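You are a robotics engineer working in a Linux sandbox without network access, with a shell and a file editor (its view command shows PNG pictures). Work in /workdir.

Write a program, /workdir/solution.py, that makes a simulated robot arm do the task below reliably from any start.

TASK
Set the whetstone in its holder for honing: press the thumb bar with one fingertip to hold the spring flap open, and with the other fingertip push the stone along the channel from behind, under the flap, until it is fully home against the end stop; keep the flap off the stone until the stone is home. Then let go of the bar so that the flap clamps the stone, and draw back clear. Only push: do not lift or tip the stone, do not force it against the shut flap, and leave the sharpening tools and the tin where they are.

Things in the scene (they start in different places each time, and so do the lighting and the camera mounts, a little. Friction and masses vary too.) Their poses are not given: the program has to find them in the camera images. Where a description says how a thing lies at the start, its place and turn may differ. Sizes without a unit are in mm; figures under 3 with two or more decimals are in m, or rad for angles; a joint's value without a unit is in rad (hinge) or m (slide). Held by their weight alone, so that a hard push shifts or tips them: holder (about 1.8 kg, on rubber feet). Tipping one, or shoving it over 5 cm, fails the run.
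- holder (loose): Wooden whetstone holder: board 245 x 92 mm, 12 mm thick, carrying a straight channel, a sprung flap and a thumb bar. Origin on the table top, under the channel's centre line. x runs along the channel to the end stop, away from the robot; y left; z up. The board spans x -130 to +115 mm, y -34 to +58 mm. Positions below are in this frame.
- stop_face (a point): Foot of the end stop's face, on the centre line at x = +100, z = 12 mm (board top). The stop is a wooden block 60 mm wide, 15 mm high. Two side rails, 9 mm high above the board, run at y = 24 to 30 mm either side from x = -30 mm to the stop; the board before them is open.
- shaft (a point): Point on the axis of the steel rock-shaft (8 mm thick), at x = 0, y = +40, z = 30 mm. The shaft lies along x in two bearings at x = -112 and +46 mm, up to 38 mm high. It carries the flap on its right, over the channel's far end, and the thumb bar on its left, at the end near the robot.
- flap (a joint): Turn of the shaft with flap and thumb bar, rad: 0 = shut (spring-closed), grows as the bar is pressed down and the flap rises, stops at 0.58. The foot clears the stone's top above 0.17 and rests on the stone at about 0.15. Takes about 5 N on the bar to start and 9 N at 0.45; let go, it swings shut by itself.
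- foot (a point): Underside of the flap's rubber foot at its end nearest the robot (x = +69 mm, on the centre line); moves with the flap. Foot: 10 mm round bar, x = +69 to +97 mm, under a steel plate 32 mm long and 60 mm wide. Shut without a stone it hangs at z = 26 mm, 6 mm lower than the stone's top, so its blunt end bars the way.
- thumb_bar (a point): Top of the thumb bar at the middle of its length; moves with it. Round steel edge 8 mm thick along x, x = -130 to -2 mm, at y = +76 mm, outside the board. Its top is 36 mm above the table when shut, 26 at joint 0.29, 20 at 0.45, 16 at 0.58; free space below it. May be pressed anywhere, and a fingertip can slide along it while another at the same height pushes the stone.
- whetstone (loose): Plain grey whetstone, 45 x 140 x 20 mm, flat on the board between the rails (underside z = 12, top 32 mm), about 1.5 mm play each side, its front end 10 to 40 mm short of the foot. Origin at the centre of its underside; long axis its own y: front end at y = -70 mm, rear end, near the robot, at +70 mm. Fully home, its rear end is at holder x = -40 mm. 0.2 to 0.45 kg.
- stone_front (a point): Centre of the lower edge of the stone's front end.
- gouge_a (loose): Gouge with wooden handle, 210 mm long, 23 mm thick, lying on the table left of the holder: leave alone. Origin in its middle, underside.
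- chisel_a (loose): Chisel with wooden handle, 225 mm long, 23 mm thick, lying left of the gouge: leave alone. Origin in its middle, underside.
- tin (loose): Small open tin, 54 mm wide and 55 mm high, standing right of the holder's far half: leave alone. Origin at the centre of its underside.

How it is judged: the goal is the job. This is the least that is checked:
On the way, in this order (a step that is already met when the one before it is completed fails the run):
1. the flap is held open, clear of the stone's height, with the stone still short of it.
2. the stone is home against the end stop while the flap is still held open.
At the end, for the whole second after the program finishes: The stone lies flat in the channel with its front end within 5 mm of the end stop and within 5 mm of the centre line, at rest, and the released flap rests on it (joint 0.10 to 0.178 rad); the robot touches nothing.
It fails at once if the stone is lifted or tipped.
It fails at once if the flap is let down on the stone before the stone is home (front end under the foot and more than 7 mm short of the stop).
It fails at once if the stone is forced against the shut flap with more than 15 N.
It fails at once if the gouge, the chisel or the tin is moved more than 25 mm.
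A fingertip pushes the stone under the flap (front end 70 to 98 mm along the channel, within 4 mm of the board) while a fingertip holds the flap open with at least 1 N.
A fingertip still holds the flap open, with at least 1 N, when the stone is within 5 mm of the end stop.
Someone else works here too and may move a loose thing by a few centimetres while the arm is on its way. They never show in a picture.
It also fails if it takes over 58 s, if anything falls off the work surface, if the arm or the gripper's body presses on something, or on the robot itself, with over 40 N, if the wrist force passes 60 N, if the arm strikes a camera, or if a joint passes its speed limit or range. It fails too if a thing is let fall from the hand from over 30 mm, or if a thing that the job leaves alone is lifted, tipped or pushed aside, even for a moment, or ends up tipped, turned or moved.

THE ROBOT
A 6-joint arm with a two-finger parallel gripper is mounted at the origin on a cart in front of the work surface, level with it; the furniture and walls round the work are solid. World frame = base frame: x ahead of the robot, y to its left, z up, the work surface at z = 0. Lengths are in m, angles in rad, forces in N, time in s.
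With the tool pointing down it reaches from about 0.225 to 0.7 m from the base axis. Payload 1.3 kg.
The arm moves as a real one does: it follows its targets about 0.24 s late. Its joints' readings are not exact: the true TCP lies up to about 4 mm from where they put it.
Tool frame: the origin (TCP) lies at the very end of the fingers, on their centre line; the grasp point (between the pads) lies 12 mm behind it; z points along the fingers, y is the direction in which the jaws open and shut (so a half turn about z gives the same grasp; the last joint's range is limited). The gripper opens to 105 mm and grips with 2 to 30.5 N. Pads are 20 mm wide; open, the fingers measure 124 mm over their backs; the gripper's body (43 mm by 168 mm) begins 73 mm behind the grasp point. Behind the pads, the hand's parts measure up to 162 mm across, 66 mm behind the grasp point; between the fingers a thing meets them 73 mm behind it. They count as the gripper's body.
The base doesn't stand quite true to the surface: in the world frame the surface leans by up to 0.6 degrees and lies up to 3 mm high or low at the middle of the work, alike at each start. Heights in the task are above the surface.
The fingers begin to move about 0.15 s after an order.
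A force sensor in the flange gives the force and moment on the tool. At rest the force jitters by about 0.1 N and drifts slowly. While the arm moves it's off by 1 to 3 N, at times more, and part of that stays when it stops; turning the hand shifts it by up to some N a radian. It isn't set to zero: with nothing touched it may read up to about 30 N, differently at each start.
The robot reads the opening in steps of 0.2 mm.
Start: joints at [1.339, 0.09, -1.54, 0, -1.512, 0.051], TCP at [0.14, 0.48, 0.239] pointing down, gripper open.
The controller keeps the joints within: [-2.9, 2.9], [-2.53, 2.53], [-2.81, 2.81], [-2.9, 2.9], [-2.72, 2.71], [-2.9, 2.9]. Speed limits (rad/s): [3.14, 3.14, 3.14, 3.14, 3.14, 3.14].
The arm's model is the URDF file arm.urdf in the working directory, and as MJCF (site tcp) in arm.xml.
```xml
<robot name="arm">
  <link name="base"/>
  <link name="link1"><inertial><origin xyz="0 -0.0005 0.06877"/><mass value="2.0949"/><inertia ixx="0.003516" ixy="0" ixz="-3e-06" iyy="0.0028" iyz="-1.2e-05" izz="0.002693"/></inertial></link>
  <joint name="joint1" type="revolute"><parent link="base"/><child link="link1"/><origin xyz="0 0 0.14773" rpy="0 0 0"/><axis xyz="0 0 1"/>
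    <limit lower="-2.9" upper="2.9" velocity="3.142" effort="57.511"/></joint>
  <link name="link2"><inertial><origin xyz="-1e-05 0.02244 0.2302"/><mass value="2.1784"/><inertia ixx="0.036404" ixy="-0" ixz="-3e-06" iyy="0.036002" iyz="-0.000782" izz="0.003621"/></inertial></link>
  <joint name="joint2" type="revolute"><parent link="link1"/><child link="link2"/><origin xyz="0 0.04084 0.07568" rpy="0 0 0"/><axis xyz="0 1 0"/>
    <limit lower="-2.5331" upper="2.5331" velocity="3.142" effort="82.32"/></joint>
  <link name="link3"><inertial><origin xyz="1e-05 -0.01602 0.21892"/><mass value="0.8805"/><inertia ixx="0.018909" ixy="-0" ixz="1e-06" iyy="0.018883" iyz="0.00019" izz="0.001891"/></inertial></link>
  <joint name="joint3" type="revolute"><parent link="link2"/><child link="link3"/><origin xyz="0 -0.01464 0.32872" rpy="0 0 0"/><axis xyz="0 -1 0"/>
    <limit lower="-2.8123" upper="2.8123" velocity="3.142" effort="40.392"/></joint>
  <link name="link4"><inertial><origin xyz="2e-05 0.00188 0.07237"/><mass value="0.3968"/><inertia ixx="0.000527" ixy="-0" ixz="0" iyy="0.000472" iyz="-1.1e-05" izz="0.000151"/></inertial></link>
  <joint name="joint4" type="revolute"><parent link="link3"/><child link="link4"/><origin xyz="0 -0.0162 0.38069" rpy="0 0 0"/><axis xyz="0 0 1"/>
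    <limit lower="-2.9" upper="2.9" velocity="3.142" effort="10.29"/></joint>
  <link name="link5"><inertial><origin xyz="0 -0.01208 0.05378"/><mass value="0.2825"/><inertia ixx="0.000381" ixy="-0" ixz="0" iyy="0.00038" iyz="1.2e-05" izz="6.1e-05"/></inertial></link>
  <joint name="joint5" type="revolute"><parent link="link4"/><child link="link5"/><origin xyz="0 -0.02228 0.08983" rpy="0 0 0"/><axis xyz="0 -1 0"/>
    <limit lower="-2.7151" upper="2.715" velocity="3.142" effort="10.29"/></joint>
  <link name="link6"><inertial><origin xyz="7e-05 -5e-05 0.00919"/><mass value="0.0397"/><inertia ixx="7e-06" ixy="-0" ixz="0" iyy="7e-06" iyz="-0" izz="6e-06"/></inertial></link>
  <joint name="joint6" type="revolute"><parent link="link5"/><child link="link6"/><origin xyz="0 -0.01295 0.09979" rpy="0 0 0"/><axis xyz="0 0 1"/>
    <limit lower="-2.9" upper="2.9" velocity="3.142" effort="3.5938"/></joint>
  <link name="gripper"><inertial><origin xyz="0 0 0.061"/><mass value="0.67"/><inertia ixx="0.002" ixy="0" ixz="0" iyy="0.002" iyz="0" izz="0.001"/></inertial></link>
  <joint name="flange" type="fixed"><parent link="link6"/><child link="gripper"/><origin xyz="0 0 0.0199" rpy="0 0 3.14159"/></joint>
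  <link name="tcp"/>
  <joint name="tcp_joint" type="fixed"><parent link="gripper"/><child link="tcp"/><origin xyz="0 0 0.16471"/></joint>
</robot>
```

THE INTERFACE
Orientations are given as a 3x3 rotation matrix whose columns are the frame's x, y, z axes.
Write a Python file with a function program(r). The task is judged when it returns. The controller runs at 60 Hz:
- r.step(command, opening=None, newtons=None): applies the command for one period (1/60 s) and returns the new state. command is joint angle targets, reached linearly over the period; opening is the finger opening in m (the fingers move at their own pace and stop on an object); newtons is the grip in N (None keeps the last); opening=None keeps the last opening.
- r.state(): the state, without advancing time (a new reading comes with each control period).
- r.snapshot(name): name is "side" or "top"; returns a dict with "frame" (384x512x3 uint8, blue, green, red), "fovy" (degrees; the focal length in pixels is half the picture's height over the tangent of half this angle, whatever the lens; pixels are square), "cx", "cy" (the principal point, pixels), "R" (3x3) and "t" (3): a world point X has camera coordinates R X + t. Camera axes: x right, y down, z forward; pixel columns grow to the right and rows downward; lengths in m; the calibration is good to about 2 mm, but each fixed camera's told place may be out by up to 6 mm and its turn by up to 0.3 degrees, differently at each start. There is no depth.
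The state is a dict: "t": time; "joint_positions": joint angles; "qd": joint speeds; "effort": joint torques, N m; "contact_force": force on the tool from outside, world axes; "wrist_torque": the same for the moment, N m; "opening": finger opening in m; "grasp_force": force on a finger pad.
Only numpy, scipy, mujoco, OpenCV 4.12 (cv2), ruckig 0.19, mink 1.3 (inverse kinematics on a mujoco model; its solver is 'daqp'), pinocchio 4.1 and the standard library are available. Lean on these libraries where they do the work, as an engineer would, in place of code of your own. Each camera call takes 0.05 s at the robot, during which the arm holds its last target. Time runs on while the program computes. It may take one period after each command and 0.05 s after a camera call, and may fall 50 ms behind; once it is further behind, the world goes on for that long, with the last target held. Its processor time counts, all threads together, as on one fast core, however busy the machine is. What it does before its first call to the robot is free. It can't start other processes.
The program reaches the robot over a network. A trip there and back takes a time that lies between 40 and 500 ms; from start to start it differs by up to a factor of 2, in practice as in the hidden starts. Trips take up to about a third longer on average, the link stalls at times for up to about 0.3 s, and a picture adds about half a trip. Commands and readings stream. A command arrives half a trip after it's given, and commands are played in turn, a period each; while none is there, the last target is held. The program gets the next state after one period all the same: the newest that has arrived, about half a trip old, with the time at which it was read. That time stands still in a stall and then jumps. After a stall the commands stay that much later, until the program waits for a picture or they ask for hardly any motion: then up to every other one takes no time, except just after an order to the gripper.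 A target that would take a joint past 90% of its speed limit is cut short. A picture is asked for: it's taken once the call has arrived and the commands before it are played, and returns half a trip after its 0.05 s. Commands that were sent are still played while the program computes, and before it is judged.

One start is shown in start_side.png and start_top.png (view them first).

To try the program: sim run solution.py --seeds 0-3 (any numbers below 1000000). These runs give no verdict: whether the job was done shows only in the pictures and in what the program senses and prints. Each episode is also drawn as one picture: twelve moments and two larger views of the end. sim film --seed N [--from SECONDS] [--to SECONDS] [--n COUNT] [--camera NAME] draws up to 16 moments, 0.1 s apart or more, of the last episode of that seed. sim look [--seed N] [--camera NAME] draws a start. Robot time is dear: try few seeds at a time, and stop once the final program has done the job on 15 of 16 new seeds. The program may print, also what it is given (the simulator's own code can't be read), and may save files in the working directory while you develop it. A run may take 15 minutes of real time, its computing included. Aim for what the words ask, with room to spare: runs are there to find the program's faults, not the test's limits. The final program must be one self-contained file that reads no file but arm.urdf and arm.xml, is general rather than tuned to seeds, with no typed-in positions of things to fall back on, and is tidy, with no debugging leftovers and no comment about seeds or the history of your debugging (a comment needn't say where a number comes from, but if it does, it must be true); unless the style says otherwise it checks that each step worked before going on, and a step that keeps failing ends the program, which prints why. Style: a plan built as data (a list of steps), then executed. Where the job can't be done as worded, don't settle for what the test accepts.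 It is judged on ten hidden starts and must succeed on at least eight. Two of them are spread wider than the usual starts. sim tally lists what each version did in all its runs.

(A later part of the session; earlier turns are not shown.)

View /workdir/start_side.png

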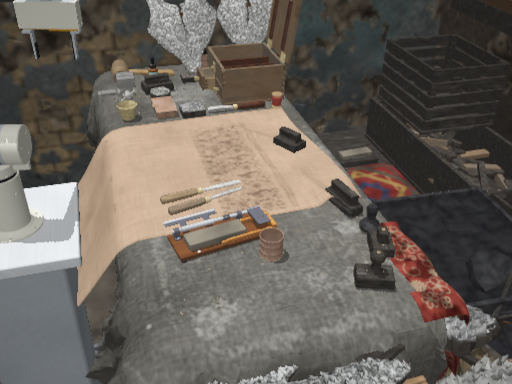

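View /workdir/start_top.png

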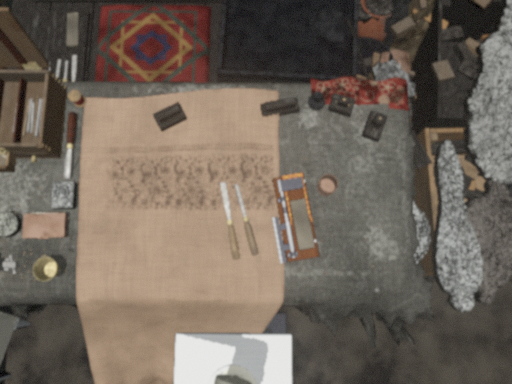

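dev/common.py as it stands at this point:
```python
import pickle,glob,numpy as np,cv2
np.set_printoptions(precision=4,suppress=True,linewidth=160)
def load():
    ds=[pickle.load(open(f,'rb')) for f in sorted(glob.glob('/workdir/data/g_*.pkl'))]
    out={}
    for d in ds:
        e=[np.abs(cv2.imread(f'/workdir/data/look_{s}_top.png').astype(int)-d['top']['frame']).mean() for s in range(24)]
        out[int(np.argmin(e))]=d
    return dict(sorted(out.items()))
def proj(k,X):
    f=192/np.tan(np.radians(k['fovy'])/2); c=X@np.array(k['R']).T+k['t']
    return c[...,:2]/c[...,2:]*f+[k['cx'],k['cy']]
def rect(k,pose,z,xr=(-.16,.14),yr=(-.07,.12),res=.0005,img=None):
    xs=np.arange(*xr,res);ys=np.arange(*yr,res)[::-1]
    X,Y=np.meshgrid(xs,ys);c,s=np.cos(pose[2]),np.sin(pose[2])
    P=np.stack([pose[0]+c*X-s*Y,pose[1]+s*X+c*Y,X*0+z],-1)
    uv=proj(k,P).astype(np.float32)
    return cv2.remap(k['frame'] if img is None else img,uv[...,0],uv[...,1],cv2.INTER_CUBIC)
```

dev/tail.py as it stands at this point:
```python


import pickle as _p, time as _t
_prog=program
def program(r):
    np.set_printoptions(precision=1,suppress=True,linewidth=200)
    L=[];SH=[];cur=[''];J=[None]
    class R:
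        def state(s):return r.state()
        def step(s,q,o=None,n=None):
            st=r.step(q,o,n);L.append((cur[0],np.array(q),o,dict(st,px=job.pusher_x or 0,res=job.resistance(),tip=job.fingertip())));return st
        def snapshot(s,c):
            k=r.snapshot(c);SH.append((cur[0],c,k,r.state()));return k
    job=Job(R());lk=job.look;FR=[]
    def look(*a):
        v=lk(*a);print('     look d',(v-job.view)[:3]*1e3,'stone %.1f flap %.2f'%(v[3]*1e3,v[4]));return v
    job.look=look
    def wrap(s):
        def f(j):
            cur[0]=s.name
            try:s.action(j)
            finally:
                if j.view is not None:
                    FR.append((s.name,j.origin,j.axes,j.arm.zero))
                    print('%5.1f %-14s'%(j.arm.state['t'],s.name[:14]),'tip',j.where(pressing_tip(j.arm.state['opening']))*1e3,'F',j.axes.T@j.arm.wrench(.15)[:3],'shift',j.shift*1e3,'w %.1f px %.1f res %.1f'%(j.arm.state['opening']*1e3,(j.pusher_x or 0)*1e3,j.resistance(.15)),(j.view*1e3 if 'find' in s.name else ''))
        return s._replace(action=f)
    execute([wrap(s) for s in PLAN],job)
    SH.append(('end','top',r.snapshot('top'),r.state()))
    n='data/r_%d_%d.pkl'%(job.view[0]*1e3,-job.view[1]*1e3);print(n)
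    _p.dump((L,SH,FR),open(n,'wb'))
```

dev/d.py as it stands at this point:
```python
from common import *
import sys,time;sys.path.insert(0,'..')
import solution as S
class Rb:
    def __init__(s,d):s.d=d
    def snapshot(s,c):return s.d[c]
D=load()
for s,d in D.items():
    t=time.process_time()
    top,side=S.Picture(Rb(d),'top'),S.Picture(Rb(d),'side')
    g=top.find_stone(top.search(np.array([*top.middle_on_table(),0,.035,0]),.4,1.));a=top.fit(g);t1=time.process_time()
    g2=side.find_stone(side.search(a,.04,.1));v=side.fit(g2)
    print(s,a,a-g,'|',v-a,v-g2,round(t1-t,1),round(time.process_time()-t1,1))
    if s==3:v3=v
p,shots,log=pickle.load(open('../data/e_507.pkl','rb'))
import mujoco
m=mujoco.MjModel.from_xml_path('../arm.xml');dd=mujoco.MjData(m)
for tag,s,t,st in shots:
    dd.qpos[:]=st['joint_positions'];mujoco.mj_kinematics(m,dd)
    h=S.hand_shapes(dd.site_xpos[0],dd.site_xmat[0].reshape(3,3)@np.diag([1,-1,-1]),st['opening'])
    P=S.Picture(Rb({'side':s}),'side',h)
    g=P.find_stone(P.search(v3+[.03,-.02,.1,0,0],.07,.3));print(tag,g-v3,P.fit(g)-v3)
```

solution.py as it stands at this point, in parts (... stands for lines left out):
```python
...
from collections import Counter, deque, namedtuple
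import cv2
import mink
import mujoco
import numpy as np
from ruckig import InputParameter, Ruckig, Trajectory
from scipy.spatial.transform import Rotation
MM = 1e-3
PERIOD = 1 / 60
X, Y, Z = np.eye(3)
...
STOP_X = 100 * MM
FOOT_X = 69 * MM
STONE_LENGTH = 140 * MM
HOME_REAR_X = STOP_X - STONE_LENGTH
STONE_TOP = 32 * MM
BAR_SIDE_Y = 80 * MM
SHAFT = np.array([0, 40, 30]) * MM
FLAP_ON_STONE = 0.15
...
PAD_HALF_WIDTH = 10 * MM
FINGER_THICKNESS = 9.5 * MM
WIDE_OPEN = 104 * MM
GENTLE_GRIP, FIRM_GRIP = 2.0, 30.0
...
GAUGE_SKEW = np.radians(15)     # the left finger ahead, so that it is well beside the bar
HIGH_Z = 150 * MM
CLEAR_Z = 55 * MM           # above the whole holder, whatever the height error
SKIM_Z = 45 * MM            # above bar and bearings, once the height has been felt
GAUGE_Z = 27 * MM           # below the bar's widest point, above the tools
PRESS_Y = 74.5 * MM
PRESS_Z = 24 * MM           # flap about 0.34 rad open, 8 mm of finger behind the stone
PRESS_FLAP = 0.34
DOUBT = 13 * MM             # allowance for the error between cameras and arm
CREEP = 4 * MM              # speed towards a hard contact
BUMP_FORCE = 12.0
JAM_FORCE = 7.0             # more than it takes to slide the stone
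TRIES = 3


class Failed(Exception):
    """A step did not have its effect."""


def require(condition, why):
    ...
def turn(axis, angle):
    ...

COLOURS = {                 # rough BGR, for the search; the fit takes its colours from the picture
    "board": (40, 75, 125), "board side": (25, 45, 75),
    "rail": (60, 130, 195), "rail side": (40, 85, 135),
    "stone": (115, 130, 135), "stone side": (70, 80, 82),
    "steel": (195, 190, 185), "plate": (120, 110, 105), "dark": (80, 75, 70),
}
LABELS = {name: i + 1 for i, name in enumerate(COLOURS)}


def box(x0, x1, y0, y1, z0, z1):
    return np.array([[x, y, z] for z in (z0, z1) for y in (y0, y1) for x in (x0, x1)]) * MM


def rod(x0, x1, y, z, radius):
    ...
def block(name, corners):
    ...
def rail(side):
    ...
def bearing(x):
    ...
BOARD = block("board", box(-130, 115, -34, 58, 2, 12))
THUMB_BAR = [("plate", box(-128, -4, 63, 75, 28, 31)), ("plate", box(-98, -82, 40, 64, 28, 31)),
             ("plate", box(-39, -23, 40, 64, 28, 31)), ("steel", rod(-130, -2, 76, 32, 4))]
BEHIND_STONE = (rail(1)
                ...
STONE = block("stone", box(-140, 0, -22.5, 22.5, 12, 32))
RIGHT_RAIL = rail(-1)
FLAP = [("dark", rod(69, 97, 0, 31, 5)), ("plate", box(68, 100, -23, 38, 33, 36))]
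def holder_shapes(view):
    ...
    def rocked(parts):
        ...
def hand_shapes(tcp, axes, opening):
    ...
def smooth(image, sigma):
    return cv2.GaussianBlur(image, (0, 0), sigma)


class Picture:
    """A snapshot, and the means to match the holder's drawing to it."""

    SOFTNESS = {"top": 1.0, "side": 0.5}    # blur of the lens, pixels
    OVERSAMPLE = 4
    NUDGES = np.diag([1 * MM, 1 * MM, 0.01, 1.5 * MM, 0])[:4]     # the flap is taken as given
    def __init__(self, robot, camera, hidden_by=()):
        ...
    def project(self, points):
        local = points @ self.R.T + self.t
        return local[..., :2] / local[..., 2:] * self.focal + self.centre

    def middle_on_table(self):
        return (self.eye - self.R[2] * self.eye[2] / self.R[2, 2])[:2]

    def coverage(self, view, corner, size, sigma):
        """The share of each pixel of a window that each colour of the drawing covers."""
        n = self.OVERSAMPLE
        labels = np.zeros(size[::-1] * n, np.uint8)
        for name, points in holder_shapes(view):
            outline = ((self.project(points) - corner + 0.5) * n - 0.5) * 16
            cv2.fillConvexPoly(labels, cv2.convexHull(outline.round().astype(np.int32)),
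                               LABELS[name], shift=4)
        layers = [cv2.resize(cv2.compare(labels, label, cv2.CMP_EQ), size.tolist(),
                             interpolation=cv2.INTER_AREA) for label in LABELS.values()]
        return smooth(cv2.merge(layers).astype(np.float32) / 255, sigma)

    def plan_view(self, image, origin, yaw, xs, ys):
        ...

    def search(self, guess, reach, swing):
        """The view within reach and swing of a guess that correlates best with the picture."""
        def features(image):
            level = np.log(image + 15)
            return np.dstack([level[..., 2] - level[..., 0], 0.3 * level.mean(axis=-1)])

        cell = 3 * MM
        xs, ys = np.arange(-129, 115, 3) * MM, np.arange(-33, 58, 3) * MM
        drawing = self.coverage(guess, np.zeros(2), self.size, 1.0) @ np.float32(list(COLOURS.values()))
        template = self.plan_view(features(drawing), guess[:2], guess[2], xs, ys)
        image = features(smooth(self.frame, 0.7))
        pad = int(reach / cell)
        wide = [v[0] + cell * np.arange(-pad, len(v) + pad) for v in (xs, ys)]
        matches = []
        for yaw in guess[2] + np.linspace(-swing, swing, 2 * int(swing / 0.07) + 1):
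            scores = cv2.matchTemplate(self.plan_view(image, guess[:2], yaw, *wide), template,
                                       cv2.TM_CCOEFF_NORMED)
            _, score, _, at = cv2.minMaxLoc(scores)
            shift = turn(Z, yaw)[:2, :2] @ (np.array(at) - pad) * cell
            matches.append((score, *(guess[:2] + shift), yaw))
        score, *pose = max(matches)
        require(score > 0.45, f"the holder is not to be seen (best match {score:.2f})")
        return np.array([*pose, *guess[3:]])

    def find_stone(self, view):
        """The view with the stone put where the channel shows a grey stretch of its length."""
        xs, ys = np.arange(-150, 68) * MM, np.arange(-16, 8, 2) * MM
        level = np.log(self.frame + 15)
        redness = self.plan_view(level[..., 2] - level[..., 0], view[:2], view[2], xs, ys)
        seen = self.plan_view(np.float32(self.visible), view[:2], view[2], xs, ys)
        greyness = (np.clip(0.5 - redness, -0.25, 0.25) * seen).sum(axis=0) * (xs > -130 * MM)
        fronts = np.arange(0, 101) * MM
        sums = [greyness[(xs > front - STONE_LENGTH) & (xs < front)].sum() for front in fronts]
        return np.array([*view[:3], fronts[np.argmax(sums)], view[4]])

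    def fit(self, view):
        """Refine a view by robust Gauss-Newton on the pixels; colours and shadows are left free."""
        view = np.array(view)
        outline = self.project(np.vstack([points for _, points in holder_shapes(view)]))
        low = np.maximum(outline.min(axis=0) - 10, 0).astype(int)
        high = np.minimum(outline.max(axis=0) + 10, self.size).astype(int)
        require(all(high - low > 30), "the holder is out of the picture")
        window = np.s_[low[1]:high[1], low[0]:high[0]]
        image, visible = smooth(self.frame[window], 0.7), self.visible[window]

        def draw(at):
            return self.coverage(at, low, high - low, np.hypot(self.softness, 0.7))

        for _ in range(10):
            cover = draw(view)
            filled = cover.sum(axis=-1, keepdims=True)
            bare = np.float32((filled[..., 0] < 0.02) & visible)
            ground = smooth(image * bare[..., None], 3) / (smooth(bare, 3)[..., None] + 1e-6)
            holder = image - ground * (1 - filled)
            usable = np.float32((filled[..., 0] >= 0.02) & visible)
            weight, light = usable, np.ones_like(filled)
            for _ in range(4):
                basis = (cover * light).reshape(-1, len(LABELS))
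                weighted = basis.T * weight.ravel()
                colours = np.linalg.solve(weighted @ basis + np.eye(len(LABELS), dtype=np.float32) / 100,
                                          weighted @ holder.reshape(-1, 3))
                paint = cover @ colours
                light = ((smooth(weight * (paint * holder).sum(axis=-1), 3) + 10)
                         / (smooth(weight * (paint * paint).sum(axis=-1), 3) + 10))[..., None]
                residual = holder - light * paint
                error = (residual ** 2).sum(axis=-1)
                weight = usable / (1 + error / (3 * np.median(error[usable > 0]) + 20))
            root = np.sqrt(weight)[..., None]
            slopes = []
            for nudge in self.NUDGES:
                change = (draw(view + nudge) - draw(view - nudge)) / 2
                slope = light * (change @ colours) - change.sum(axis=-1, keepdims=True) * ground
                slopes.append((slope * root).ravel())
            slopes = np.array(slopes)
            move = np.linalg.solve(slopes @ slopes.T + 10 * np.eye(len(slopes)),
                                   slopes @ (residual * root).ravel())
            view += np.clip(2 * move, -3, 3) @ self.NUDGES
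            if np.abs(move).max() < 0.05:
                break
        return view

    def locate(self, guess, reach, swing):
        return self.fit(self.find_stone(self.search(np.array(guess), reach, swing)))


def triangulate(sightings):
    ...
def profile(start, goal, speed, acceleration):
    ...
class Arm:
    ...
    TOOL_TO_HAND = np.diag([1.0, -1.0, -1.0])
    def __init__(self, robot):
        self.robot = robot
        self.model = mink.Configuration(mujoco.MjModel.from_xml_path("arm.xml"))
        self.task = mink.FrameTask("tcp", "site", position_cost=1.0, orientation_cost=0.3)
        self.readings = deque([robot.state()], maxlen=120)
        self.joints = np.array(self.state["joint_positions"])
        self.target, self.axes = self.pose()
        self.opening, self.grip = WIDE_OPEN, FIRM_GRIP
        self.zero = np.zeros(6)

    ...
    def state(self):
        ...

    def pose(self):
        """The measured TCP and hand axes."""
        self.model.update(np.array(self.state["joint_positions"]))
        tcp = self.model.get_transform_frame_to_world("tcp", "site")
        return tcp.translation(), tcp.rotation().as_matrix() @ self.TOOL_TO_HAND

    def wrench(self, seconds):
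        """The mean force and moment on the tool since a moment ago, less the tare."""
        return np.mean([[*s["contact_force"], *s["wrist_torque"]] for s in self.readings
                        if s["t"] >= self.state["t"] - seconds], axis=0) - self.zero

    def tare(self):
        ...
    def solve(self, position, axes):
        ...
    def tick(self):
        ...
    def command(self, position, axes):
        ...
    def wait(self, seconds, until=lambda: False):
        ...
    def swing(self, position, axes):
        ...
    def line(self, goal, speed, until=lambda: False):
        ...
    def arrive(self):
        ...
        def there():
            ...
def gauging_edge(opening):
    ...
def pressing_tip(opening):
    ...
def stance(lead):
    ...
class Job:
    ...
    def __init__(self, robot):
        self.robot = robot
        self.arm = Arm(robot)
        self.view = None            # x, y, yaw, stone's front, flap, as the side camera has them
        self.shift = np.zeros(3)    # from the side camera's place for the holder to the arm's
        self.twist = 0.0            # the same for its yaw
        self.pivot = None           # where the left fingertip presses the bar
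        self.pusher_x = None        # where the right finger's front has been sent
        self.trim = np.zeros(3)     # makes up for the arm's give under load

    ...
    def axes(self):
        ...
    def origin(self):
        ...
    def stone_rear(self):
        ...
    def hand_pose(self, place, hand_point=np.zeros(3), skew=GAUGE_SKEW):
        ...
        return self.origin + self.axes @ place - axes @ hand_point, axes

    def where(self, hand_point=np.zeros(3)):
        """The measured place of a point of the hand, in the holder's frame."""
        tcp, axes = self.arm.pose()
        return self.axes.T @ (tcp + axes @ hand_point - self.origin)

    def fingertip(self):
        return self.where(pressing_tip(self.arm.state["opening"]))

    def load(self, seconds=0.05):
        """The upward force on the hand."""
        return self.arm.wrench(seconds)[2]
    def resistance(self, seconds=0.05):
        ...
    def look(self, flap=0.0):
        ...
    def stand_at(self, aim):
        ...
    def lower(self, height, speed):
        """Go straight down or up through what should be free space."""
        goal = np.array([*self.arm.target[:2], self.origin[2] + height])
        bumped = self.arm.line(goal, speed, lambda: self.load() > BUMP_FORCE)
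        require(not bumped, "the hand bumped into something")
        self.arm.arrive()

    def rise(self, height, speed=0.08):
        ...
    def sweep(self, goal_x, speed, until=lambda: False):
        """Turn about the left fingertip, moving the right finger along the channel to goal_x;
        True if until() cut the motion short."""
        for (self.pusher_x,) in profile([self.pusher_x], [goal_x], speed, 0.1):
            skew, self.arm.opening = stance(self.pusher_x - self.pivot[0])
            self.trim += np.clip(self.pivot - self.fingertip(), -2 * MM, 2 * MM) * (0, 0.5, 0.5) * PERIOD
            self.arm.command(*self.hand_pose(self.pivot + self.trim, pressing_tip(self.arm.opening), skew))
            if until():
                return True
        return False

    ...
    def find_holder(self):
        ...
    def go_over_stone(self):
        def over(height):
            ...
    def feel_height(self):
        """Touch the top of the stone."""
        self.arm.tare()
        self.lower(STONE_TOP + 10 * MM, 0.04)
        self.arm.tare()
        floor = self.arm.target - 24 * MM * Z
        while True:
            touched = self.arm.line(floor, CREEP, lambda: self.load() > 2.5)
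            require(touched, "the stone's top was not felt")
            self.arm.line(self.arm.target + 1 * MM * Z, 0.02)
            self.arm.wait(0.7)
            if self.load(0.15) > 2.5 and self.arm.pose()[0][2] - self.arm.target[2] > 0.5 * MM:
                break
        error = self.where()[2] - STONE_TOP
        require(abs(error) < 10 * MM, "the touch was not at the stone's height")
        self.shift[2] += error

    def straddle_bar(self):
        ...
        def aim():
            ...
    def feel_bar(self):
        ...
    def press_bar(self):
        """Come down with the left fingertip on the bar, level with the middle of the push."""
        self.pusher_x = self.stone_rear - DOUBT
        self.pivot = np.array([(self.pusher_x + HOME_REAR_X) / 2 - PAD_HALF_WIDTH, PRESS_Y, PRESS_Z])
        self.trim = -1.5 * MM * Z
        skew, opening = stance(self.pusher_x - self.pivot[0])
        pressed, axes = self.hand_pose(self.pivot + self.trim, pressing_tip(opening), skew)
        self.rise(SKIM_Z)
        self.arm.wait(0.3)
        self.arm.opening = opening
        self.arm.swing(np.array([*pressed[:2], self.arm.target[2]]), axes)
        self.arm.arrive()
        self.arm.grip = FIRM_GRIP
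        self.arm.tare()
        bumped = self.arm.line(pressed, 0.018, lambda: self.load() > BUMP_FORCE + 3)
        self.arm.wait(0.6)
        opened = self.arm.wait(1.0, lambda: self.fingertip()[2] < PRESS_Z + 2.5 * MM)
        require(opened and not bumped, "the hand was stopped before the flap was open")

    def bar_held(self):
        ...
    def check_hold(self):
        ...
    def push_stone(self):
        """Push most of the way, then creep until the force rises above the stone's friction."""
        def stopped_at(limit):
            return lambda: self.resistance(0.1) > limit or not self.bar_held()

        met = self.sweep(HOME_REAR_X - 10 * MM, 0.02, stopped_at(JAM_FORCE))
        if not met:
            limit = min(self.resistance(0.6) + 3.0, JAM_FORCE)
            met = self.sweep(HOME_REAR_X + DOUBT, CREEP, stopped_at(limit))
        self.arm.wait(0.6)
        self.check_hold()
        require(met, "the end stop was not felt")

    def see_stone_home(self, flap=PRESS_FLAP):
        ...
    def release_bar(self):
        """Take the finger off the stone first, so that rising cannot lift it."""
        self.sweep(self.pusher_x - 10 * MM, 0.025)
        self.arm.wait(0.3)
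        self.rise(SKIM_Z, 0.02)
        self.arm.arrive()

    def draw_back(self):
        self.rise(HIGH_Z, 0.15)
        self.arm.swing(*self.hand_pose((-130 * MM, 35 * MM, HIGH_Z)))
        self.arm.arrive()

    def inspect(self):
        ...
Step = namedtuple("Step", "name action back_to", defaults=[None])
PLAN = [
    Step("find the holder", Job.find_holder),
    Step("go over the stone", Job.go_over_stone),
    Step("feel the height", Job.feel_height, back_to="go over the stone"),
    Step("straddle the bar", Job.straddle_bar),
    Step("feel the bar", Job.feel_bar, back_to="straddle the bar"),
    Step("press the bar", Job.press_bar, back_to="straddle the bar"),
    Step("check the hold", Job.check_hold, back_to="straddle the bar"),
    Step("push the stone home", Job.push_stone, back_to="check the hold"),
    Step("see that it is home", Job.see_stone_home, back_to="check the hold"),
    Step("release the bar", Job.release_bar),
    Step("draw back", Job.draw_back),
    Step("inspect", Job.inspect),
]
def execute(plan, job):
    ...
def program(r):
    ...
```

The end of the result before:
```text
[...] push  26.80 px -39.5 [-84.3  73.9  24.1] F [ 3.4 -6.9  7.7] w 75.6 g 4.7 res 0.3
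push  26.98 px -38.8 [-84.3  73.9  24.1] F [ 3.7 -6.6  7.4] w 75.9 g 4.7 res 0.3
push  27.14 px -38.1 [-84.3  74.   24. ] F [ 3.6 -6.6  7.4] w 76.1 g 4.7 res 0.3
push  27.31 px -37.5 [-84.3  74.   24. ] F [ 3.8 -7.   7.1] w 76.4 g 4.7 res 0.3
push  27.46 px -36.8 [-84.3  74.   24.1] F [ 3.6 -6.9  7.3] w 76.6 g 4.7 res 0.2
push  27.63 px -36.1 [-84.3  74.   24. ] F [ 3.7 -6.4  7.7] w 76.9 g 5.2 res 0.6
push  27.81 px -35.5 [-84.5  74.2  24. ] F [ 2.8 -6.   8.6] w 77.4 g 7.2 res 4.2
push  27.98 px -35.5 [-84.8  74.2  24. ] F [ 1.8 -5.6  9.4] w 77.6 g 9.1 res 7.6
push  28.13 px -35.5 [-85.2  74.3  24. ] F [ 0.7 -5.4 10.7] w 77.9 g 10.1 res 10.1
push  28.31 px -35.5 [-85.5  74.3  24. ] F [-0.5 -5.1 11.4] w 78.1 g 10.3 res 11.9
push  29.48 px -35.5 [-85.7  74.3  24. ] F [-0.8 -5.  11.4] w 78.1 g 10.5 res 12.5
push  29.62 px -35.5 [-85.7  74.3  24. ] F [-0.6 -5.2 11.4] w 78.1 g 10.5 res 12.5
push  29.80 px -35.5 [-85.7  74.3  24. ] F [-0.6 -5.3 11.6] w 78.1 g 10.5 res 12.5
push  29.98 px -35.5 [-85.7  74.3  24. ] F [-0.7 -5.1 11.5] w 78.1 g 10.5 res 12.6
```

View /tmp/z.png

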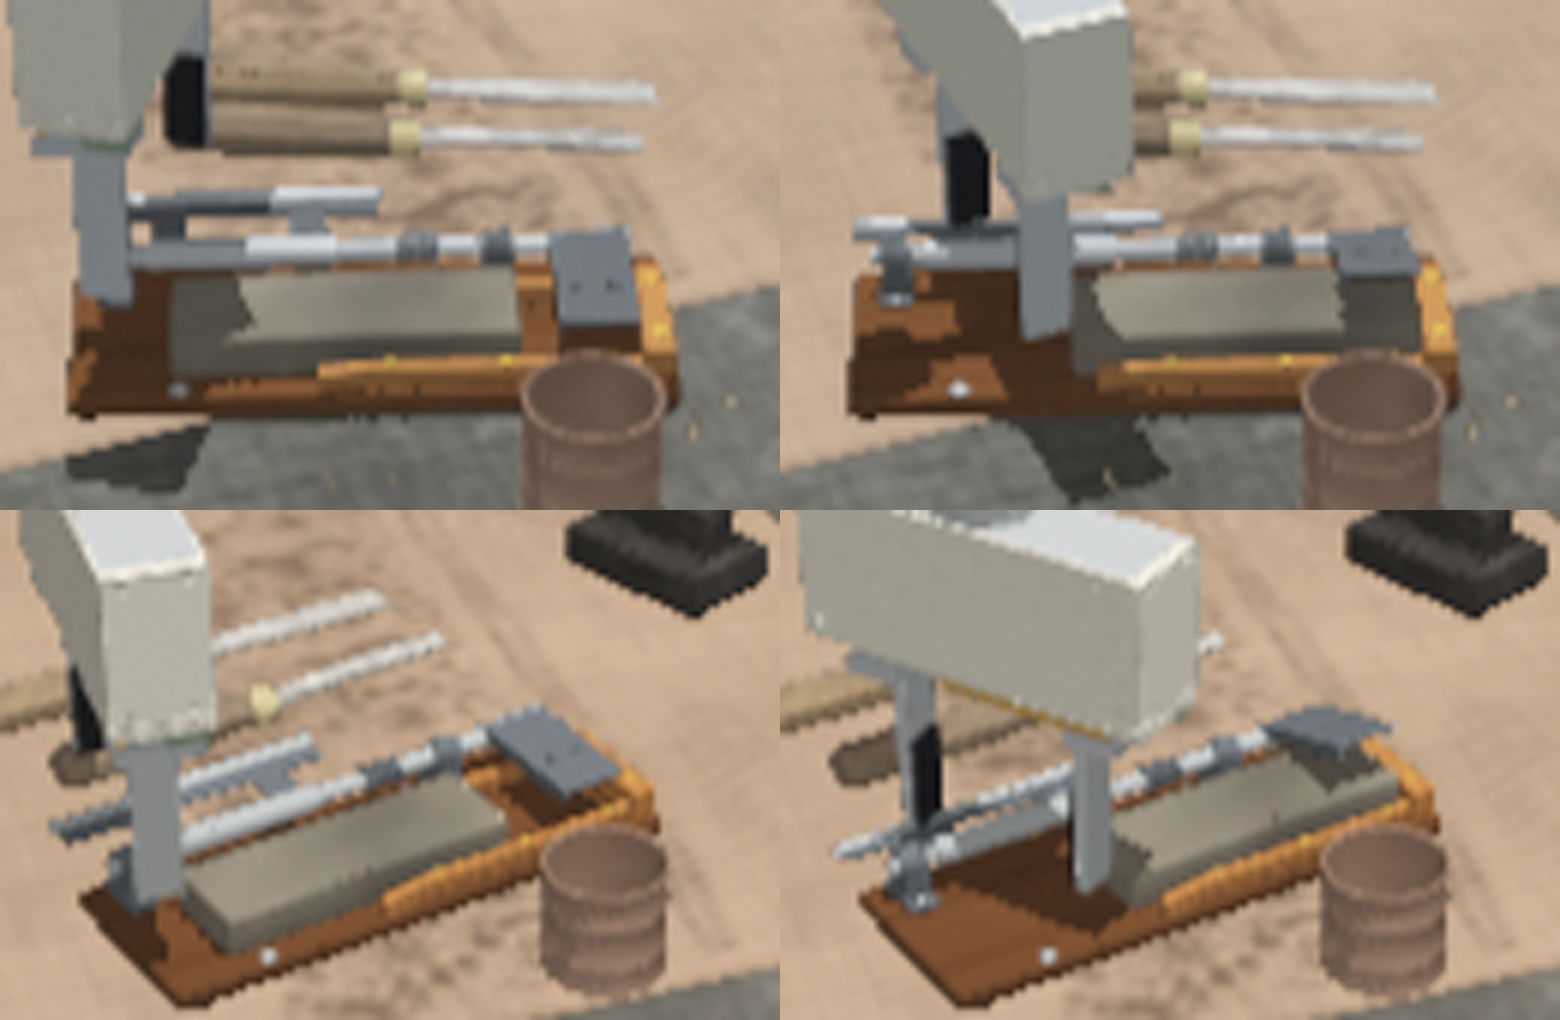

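```bash
cd /workdir; cat > dev/ed.py <<'E'
s=open('/workdir/solution.py').read()
def rep(a,b):
    global s
    assert s.count(a)==1,a
    s=s.replace(a,b)
def between(a,b,new):
    global s
    i=s.index(a);j=s.index(b,i);s=s[:i]+new+s[j:]
def save(): open('/workdir/solution.py','w').write(s)
E
cd dev; python3 - <<'E'
from ed import *
between('        drawing = self.coverage','        pad = int','''        palette = np.float32(list(COLOURS.values()))
        drawings = [self.coverage([*guess[:3], front, guess[4]], np.zeros(2), self.size, 1.0) @ palette
                    for front in np.linspace(25 * MM, STOP_X, 4)]
        templates = [self.plan_view(features(d), guess[:2], guess[2], xs, ys) for d in drawings]
        image = features(smooth(self.frame, 0.7))
        image[~self.visible] = templates[0].mean(axis=(0, 1))
''')
between('            scores = cv2.matchTemplate','            _, score','''            area = self.plan_view(image, guess[:2], yaw, *wide)
            scores = np.max([cv2.matchTemplate(area, t, cv2.TM_CCOEFF_NORMED) for t in templates], axis=0)
''')
rep('''"""The view within reach and swing of a guess that correlates best with the picture."""''','''"""The holder's pose within reach and swing of a guess that correlates best with the
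        picture, wherever in the channel the stone is."""''')
rep("np.arange(-16, 8, 2) * MM","np.arange(-19, -6, 2) * MM")
between('    def wrench(','    def solve','''    def mean(self, key, seconds):
        return np.mean([s[key] for s in self.readings if s["t"] >= self.state["t"] - seconds], axis=0)

    def load(self, seconds=0.05):
        """The upward force on the hand."""
        return self.mean("contact_force", seconds)[2] - self.idle_load

    def tare(self):
        self.idle_load += self.load(0.15)

    def pad_force(self, seconds):
        """The force on both fingers together; unlike the wrist's, it does not shift as the hand turns."""
        return 2 * self.mean("grasp_force", seconds)

''')
rep("self.zero = np.zeros(6)","self.idle_load = 0.0")
between('    def fingertip(','    # Shared','')
import ed
ed.s=ed.s.replace("self.load(","self.arm.load(").replace("self.idle_load += self.arm.load","self.idle_load += self.load")
rep('''        self.trim = np.zeros(3)     # makes up for the arm's give under load
''','''        self.bar_force = None       # the pads' reading with only the bar pressed
''')
rep("# where the left fingertip presses the bar","# where the left fingertip is sent to press the bar")
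between('            self.trim +=','            self.arm.command','')
rep("self.hand_pose(self.pivot + self.trim, pressing_tip(self.arm.opening)","self.hand_pose(self.pivot, pressing_tip(self.arm.opening)")
rep('''PRESS_Y, PRESS_Z])
        self.trim = -1.5 * MM * Z
''','''PRESS_Y, PRESS_Z - GIVE])
''')
rep("self.pivot + self.trim,","self.pivot,")
rep("PRESS_FLAP = 0.34\n","PRESS_FLAP = 0.34\nGIVE = 1 * MM               # the arm's give under the bar's spring\n")
rep("self.fingertip()[2]","self.where(pressing_tip(opening))[2]")
rep('''was open")
''','''was open")
        self.bar_force = self.arm.pad_force(0.1)
''')
between('        def stopped_at','    def draw_back','''        def stopped_by(force):
            return lambda: self.arm.pad_force(0.05) > force or not self.bar_held()

        met = self.sweep(HOME_REAR_X - 8 * MM, 0.02, stopped_by(self.bar_force + JAM_FORCE))
        if not met:
            met = self.sweep(HOME_REAR_X + DOUBT, CREEP, stopped_by(self.arm.pad_force(0.5) + STOP_FORCE))
        # The finger comes off the stone, so that it can neither shove the holder nor lift the stone.
        self.sweep(self.pusher_x - 12 * MM, 0.025)
        self.arm.wait(0.5)
        self.check_hold()
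        require(met, "the end stop was not felt")

    def see_stone_home(self, flap=PRESS_FLAP):
        gap = STOP_X - self.look(flap)[3]
        require(gap < 4 * MM, f"the stone is seen {gap / MM:.0f} mm short of the end stop")

    def release_bar(self):
        self.rise(SKIM_Z, 0.02)
        self.arm.arrive()

''')
rep("JAM_FORCE = 7.0             # more than it takes to slide the stone\n","JAM_FORCE = 7.0             # more than it takes to slide the stone\nSTOP_FORCE = 3.5            # the rise in the push that marks the end stop\n")
save()
t=open('tail.py').read()
t=t.replace("j.axes.T@j.arm.wrench(.15)[:3]","round(j.arm.load(.15),1)").replace("j.resistance(.15)","j.arm.pad_force(.1)").replace("res=job.resistance(),tip=job.fingertip()","res=job.arm.pad_force(.05),tip=job.where(pressing_tip(st['opening'])) if job.view is not None else 0").replace("j.arm.zero","np.array([0,0,j.arm.idle_load])")
open('tail.py','w').write(t)
E
cat > f.py <<'E'
from common import *
import sys,time;sys.path.insert(0,'..')
import solution as S, mujoco
from multiprocessing import Pool
np.set_printoptions(precision=1)
class Rb:
    def __init__(s,d):s.d=d
    def snapshot(s,c):return s.d
m=mujoco.MjModel.from_xml_path('../arm.xml');dd=mujoco.MjData(m)
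def run(f):
    L,SH,FR=pickle.load(open(f,'rb'));out=[f];rng=np.random.default_rng(0)
    top=S.Picture(Rb(SH[0][2]),'top');t=time.process_time()
    a=top.locate([*top.middle_on_table(),0,.035,0],.4,1.);v=S.Picture(Rb(SH[1][2]),'side').locate(a,.04,.1);out.append(f'{a*1e3} {v*1e3} {time.process_time()-t:.1f}')
    for n,c,k,st in SH[2:-1]:
        dd.qpos[:]=st['joint_positions'];mujoco.mj_kinematics(m,dd)
        h=S.hand_shapes(dd.site_xpos[0],dd.site_xmat[0].reshape(3,3)@np.diag([1,-1,-1]),st['opening'])
        P=S.Picture(Rb(k),'side',h);g=v+rng.uniform(-1,1,5)*[.04,.04,.15,0,0];g[4]={'see':.34,'ins':.15}.get(n[:3],0)
        s=P.find_stone(P.search(g,.07,.3));w=P.fit(s)
        out.append(f'  {n[:8]} search {(s-v)[:3]*1e3} {s[3]*1e3:.0f} fit {(w-v)[:3]*1e3} {w[3]*1e3:.1f}')
    return '\n'.join(out)
with Pool(4) as p:
    for o in p.map(run,sys.argv[1:]):print(o)
E
OMP_NUM_THREADS=1 python3 f.py ../data/r_*.pkl
```

```text
../data/r_546_125.pkl
[ 554.4 -117.1 -297.7   54.4    0. ] [ 548.2 -114.9 -321.7   54.2    0. ] 13.2
  go over  search [ 1.2  0.4 12.3] 54 fit [ 0.1  0.5 -6. ] 54.3
  straddle search [-1.2  1.2 -6.2] 54 fit [ 0.1 -0.6 11.5] 52.1
  straddle search [-1.5 -3.6 32.2] 53 fit [-1.1 -4.2 43.7] 51.9
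  straddle search [-0.9 -1.  12.4] 53 fit [-1.1 -3.9 39.4] 52.0
  straddle search [ -0.1 -10.  126.2] 50 fit [ -2.2 -10.1  94.8] 51.5
  straddle search [-3.1 -8.3 69.3] 54 fit [-2.4 -9.8 87.4] 51.7
../data/r_548_114.pkl
[ 554.4 -117.1 -297.7   54.4    0. ] [ 548.2 -114.9 -321.7   54.2    0. ] 12.6
  go over  search [ 1.2  0.4 12.3] 54 fit [ 0.1  0.5 -6.6] 54.4
  straddle search [-1.2  1.2 -6.2] 55 fit [ 0.1 -0.6 11.2] 52.0
  see that search [-0.7 -0.8 32.2] 100 fit [ 0.4 -1.1  9.2] 92.9
  see that search [-0.9 -1.  12.4] 100 fit [ 0.4 -1.1  9.4] 92.9
  see that search [ 1.6 -0.5 51.2] 97 fit [ 0.4 -1.2 10.4] 92.6
../data/r_572_15.pkl
[564.8  -6.1 268.   42.5   0. ] [572.5 -15.8 237.8  42.3   0. ] 15.0
  go over  search [-2.2 -3.2 12.3] 44 fit [0.4 0.2 5. ] 41.6
  straddle search [-7.2 -4.  -6.2] 46 fit [ 0.7 -0.1 10.5] 40.4
  see that search [-3.3 -4.1 32.2] 99 fit [ 0.5 -0.8  4.8] 95.9
  see that search [-2.5 -2.1 12.4] 98 fit [ 0.5 -0.9  4.7] 96.1
  see that search [-1.8 -3.7 51.2] 97 fit [ 0.4 -1.   3.6] 96.4
```

```bash
cd /workdir/dev; python3 - <<'E'
from ed import *
rep("np.diag([1 * MM, 1 * MM, 0.01, 1.5 * MM, 0])[:4]     # the flap is taken as given","np.diag([1 * MM, 1 * MM, 0.01, 0, 0])[:3]")
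rep('"""Refine a view by robust','"""Refine the pose by robust')
between('        outline = self.project(np.vstack','        image, visible','''        window = self.window(view)
''')
rep("self.coverage(at, low, high - low, np.hypot","self.coverage(at, window, np.hypot")
between('    def coverage','        for name, points in holder_shapes(view):\n            outline','''    def window(self, view):
        """The rows and columns round the holder."""
        outline = self.project(np.vstack([points for _, points in holder_shapes(view)]))
        low = np.maximum(outline.min(axis=0) - 10, 0).astype(int)
        high = np.minimum(outline.max(axis=0) + 10, self.size).astype(int)
        require(all(high - low > 30), "the holder is out of the picture")
        return np.s_[low[1]:high[1], low[0]:high[0]]

    def coverage(self, view, window, sigma):
        """The share of each pixel of a window that each colour of the drawing covers."""
        n = self.OVERSAMPLE
        corner = (window[1].start, window[0].start)
        height, width = self.visible[window].shape
        labels = np.zeros((height * n, width * n), np.uint8)
''')
rep("size.tolist()","(width, height)")
between('        cell = 3 * MM','        image = features','''        cell = 4 * MM
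        xs, ys = np.arange(-128 * MM, 115 * MM, cell), np.arange(-32 * MM, 58 * MM, cell)
        window, drawing, templates = self.window(guess), np.zeros_like(self.frame), []
        for front in np.linspace(25 * MM, STOP_X, 4):
            drawing[window] = self.coverage([*guess[:3], front, guess[4]], window, 1.0) @ PALETTE
            templates.append(self.plan_view(features(drawing), guess[:2], guess[2], xs, ys))
''')
rep("LABELS = {","PALETTE = np.float32(list(COLOURS.values()))\nLABELS = {")
rep("level = np.log(self.frame + 15)","level = np.log(self.frame + 3)")
rep("np.clip(0.5 - redness, -0.25, 0.25)","np.clip(0.55 - redness, -0.3, 0.3)")
rep("np.arange(0, 101) * MM","np.arange(0.5, 105) * MM")
rep("return self.fit(self.find_stone(self.search(np.array(guess), reach, swing)))","rough = self.find_stone(self.search(np.array(guess), reach, swing))\n        return self.find_stone(self.fit(rough))")
save()
E
sed -i 's/w=P.fit(s)/w=P.find_stone(P.fit(s))/' f.py; OMP_NUM_THREADS=1 python3 f.py ../data/r_*.pkl
cat > g.py <<'E'
from common import *
import sys;sys.path.insert(0,'..')
import solution as S
from multiprocessing import Pool
np.set_printoptions(precision=1)
class Rb:
    def __init__(s,d):s.d=d
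    def snapshot(s,c):return s.d
D=load()
rq=S.require
def run(s):
    sc=[]
    def rq2(c,w):
        if 'match' in w: sc.append(w[-5:-1])
        rq(c,w)
    S.require=rq2
    k=D[s] if s in D else {c:dict(D[0][c],frame=cv2.imread(f'../data/look_{s}_{c}.png')) for c in('top','side')}
    top=S.Picture(Rb(k['top']),'top');a=top.locate([*top.middle_on_table(),0,.035,0],.4,1.)
    v=S.Picture(Rb(k['side']),'side').locate(a,.04 if s in D else .12,.1)
    return s,a[:4]*1e3,(v-a)[:4]*1e3,sc
with Pool(4) as p:
    for o in p.map(run,range(24)):print(*o)
E
OMP_NUM_THREADS=1 python3 g.py
```

```text
../data/r_546_125.pkl
[ 554.3 -117.1 -297.6   55.5    0. ] [ 548.6 -115.  -321.5   53.5    0. ] 5.3
  go over  search [-0.6 -2.1 12.3] 54 fit [-0.3  0.5 -5.9] 54.5
  straddle search [-2.   1.  68.8] 54 fit [-0.7 -0.5 11.6] 52.5
  straddle search [-1.2 -2.7 32.2] 52 fit [-1.7 -4.1 43.4] 51.5
  straddle search [-1.3 -5.6 87.4] 50 fit [-1.4 -4.1 45.1] 51.5
  straddle search [ -0.9  -8.8 126.2] 50 fit [ -2.5 -10.   92.2] 51.5
  straddle search [-4.8 -6.8 69.3] 54 fit [-3.1 -9.6 87.1] 52.5
../data/r_548_114.pkl
[ 554.3 -117.1 -297.6   55.5    0. ] [ 548.6 -115.  -321.5   53.5    0. ] 5.5
  go over  search [-0.6 -2.1 12.3] 54 fit [-0.3  0.5 -6.1] 54.5
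  straddle search [-2.   1.  68.8] 54 fit [-0.7 -0.5 11.3] 52.5
  see that search [-0.1  1.2 32.2] 100 fit [-0.3 -1.   8.5] 99.5
  see that search [-1.5  0.3 12.4] 100 fit [-0.5 -0.9  7.8] 99.5
  see that search [-0.1  1.  51.2] 98 fit [-0.  -1.   8.8] 98.5
../data/r_572_15.pkl
[564.6  -6.1 268.4  43.5   0. ] [572.  -16.  235.4  41.5   0. ] 6.1
  go over  search [-1.7 -1.  12.3] 42 fit [0.3 0.  5.2] 40.5
  straddle search [-5.1 -3.5 68.8] 44 fit [ 0.8 -0.   8.8] 38.5
  see that search [-1.8 -1.6 32.2] 98 fit [ 0.7 -0.8  7.2] 94.5
  see that search [-1.6 -1.9 12.4] 98 fit [ 0.8 -0.8  5.5] 94.5
  see that search [-0.1 -2.3 51.2] 96 fit [ 1.  -0.7  7.3] 94.5
0 [ 554.3 -117.1 -297.5   55.5] [ -5.7   2.1 -23.8  -2. ] ['0.89', '0.90']
1 [564.6  -6.1 267.7  43.5] [  7.2  -9.8 -31.6  -2. ] ['0.86', '0.92']
2 [ 472.3 -325.6 -244.9   49.5] [ -0.5   9.9 -16.1  -1. ] ['0.84', '0.94']
3 [ 506.3 -292.4   54.4   37.5] [  1.    3.9 -24.9   1. ] ['0.82', '0.86']
4 [ 583.9 -196.6 -253.2   50.5] [  3.5  -3.  -22.3  -1. ] ['0.85', '0.92']
5 [ 512.8 -192.9 -127.    37.5] [ 0.7  6.4 -9.1 -2. ] ['0.78', '0.86']
6 [ 500.5 -228.   -69.9   59.5] [  4.3  11.1 -33.4  -1. ] ['0.87', '0.89']
7 [ 583.7 -143.8 -162.5   42.5] [ -5.9   4.5 -11.5   0. ] ['0.87', '0.85']
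8 [ 549.4 -154.5  278.    56.5] [ -35.3   -9.8 -111.1   -2. ] ['0.86', '0.90']
9 [ 509.8 -334.2   97.1   52.5] [-20.1  -3.6 -10.8   0. ] ['0.80', '0.89']
10 [ 562.7  -98.8 -177.1   48.5] [ -22.2  -52.4 -151.7    1. ] ['0.82', '0.89']
11 [ 559.4 -193.8 -296.8   39.5] [ -6.2 -44.7 -75.6   1. ] ['0.84', '0.80']
12 [ 547.3 -172.  -210.2   45.5] [-37.3 -40.7 -53.    1. ] ['0.83', '0.79']
13 [ 632.1  -81.7 -125.5   37.5] [-62.  -30.5 -70.8   2. ] ['0.85', '0.79']
14 [ 472.4 -293.9  226.7   50.5] [-26.6 -12.3 -91.2   1. ] ['0.88', '0.93']
15 [ 532.6  -67.5 -331.1   49.5] [-35.5 -28.1  12.8   0. ] ['0.89', '0.87']
16 [ 567.3 -138.9  -81.8   51.5] [  -9.7    9.5 -107.2    0. ] ['0.86', '0.93']
17 [ 581.7 -156.9  -60.1   39.5] [ -20.1   -6.7 -120.1    3. ] ['0.87', '0.83']
18 [ 487.3 -184.9 -302.    59.5] [-12.6  -8.3   2.   -1. ] ['0.80', '0.83']
19 [ 585.2 -121.1 -254.3   44.5] [-17.7 -37.5 -88.7   0. ] ['0.82', '0.86']
20 [ 551.8 -236.2   42.3   45.5] [-45.2 -39.8 -47.    2. ] ['0.77', '0.83']
21 [ 571.7  -93.9 -266.2   52.5] [  2.1 -71.2 -52.5  -1. ] ['0.85', '0.90']
22 [ 458.  -232.    87.2   46.5] [  4.5 -27.6 -72.2   1. ] ['0.82', '0.86']
23 [ 610.2  -60.6 -260.7   52.5] [-15.8 -40.8 -97.1   0. ] ['0.85', '0.89']
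```

```bash
cd /workdir/dev; python3 - <<'E'
from ed import *
between('    def find_stone','    def fit(','''    def find_stone(self, view):
        """The view with the stone put where its outline best covers the grey in the wooden channel."""
        def share(front, names):
            cover = self.coverage([*view[:3], front, view[4]], window, 0.7)
            return sum(cover[..., LABELS[name] - 1] for name in names)

        window, n = self.window(view), self.OVERSAMPLE
        stone, wood = ("stone", "stone side"), ("board", "rail", "rail side")
        rearmost, foremost = 10 * MM, STOP_X + 5 * MM
        channel = np.maximum(share(rearmost, stone), share(foremost, stone)) > 0.5
        telling = channel & (share(-1.0, wood) > 0.9) & self.visible[window]
        level = np.log(self.frame[window] + 3)
        greyness = np.clip(0.55 - level[..., 2] + level[..., 0], -0.3, 0.3) * telling
        greyness = cv2.resize(greyness, None, fx=n, fy=n)
        fronts, scores = np.arange(rearmost, foremost, 0.5 * MM), []
        heading = turn(Z, view[2])
        for front in fronts:
            inside = np.zeros(greyness.shape, np.uint8)
            self.paint(inside, window, (STONE[0][1] + front * X) @ heading.T + (*view[:2], 0), 1)
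            scores.append(greyness[inside > 0].sum())
        best = np.array(scores) >= max(scores) - 0.2 * n * n
        return np.array([*view[:3], fronts[best].mean(), view[4]])

''')
between('    def coverage','        height, width','''    def paint(self, canvas, window, points, label):
        """Fill a convex part's outline on an oversampled canvas of the window."""
        corner = (window[1].start, window[0].start)
        outline = ((self.project(points) - corner + 0.5) * self.OVERSAMPLE - 0.5) * 16
        cv2.fillConvexPoly(canvas, cv2.convexHull(outline.round().astype(np.int32)), label, shift=4)

    def coverage(self, view, window, sigma):
        """The share of each pixel of a window that each colour of the drawing covers."""
        n = self.OVERSAMPLE
''')
between('            outline = ((self.project(points) - corner + 0.5) * n','        layers =','''            self.paint(labels, window, points, LABELS[name])
''')
save()
E
OMP_NUM_THREADS=1 python3 f.py ../data/r_*.pkl;OMP_NUM_THREADS=1 python3 g.py
```

```text
../data/r_546_125.pkl
[ 554.4 -117.1 -297.2   54.8    0. ] [ 548.6 -115.  -321.8   53.8    0. ] 5.9
  go over  search [-0.6 -2.1 12.3] 54 fit [-0.4  0.5 -6.2] 54.3
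  straddle search [-2.   1.  68.8] 53 fit [-0.7 -0.5 11.9] 52.3
  straddle search [-1.2 -2.7 32.2] 52 fit [-1.5 -4.1 44.1] 51.5
  straddle search [-1.3 -5.6 87.4] 51 fit [-1.4 -4.1 45.1] 51.3
  straddle search [ -0.9  -8.8 126.2] 50 fit [ -2.4 -10.   97.6] 51.3
  straddle search [-4.8 -6.8 69.3] 54 fit [-3.1 -9.6 87.3] 51.8
../data/r_548_114.pkl
[ 554.4 -117.1 -297.2   54.8    0. ] [ 548.6 -115.  -321.8   53.8    0. ] 5.6
  go over  search [-0.6 -2.1 12.3] 54 fit [-0.4  0.5 -6.2] 54.3
  straddle search [-2.   1.  68.8] 53 fit [-0.7 -0.5 12.3] 52.3
  see that search [-0.1  1.2 32.2] 100 fit [-0.2 -1.   9.3] 99.0
  see that search [-1.6  0.3 12.4] 101 fit [-0.5 -0.9  7.9] 99.5
  see that search [-0.1  1.  51.2] 99 fit [-0.1 -1.   9.7] 99.3
../data/r_572_15.pkl
[564.6  -6.1 268.3  43.3   0. ] [571.6 -16.2 234.8  43.    0. ] 6.2
  go over  search [-1.7 -1.  12.3] 45 fit [0.6 0.2 5.8] 42.3
  straddle search [-5.1 -3.4 68.8] 47 fit [1.  0.1 9.1] 40.3
  see that search [-1.8 -1.6 32.2] 100 fit [ 1.  -0.7  7.8] 97.0
  see that search [-1.6 -1.9 12.4] 100 fit [ 1.1 -0.6  6.7] 97.0
  see that search [-0.  -2.3 51.2] 99 fit [ 0.9 -0.7  8.2] 97.0
0 [ 554.4 -117.1 -297.2   55. ] [ -5.8   2.1 -24.7  -1.3] ['0.89', '0.90']
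1 [564.6  -6.1 268.1  43.3] [  7.3  -9.9 -30.7  -0.5] ['0.86', '0.92']
2 [ 472.4 -325.6 -244.8   49.3] [ -0.6  10.  -16.5  -0.3] ['0.84', '0.94']
3 [ 506.3 -292.4   54.4   36.8] [  0.7   3.9 -25.5   1.8] ['0.82', '0.86']
4 [ 584.1 -196.6 -252.9   49.8] [  3.5  -3.  -22.8  -0.8] ['0.85', '0.92']
5 [ 512.9 -192.9 -127.8   36.8] [ 0.6  6.4 -8.3 -1. ] ['0.78', '0.86']
6 [ 500.6 -227.9  -69.8   58. ] [  4.   11.2 -34.9   0.5] ['0.87', '0.89']
7 [ 583.7 -143.8 -162.5   42.3] [ -5.9   4.5 -11.5   0.3] ['0.87', '0.85']
8 [ 549.5 -154.5  277.9   56. ] [ -35.6   -9.7 -112.3    0. ] ['0.86', '0.90']
9 [ 510.  -334.2   97.    52. ] [-20.2  -3.7 -11.9   0.3] ['0.80', '0.89']
10 [ 562.7  -98.9 -177.4   48. ] [ -22.1  -52.4 -152.4    1.3] ['0.82', '0.89']
11 [ 559.4 -193.8 -296.8   38.8] [ -6.  -44.8 -74.8   1.3] ['0.84', '0.80']
12 [ 547.4 -172.  -210.3   44.5] [-37.4 -40.6 -52.9   2.3] ['0.83', '0.79']
13 [ 632.2  -81.7 -125.3   36.8] [-62.9 -30.4 -72.9   2.8] ['0.85', '0.79']
14 [ 472.5 -293.8  226.6   50.3] [-26.6 -12.3 -91.    1.3] ['0.88', '0.93']
15 [ 532.6  -67.5 -332.5   49. ] [-35.5 -28.   13.8   2.5] ['0.89', '0.87']
16 [ 567.7 -138.9  -81.7   50.8] [  -9.8    9.5 -106.9   -0.5] ['0.86', '0.93']
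17 [ 581.7 -156.9  -60.3   39.3] [ -20.    -6.7 -119.2    3.3] ['0.87', '0.83']
18 [ 487.4 -185.  -302.5   58.3] [-12.7  -8.3   2.6   0.8] ['0.80', '0.83']
19 [ 585.2 -121.1 -254.7   43.8] [-17.7 -37.5 -89.1   0.5] ['0.82', '0.86']
20 [ 551.9 -236.2   42.2   44.8] [-44.7 -39.7 -47.1   2.8] ['0.77', '0.83']
21 [ 571.3  -93.8 -266.3   52. ] [  2.5 -71.3 -52.3  -0.8] ['0.85', '0.89']
22 [ 458.2 -232.    87.3   45.8] [  4.5 -27.6 -71.9   1. ] ['0.82', '0.86']
23 [ 610.3  -60.6 -259.9   51.8] [-15.7 -40.9 -99.6   0.8] ['0.85', '0.89']
```

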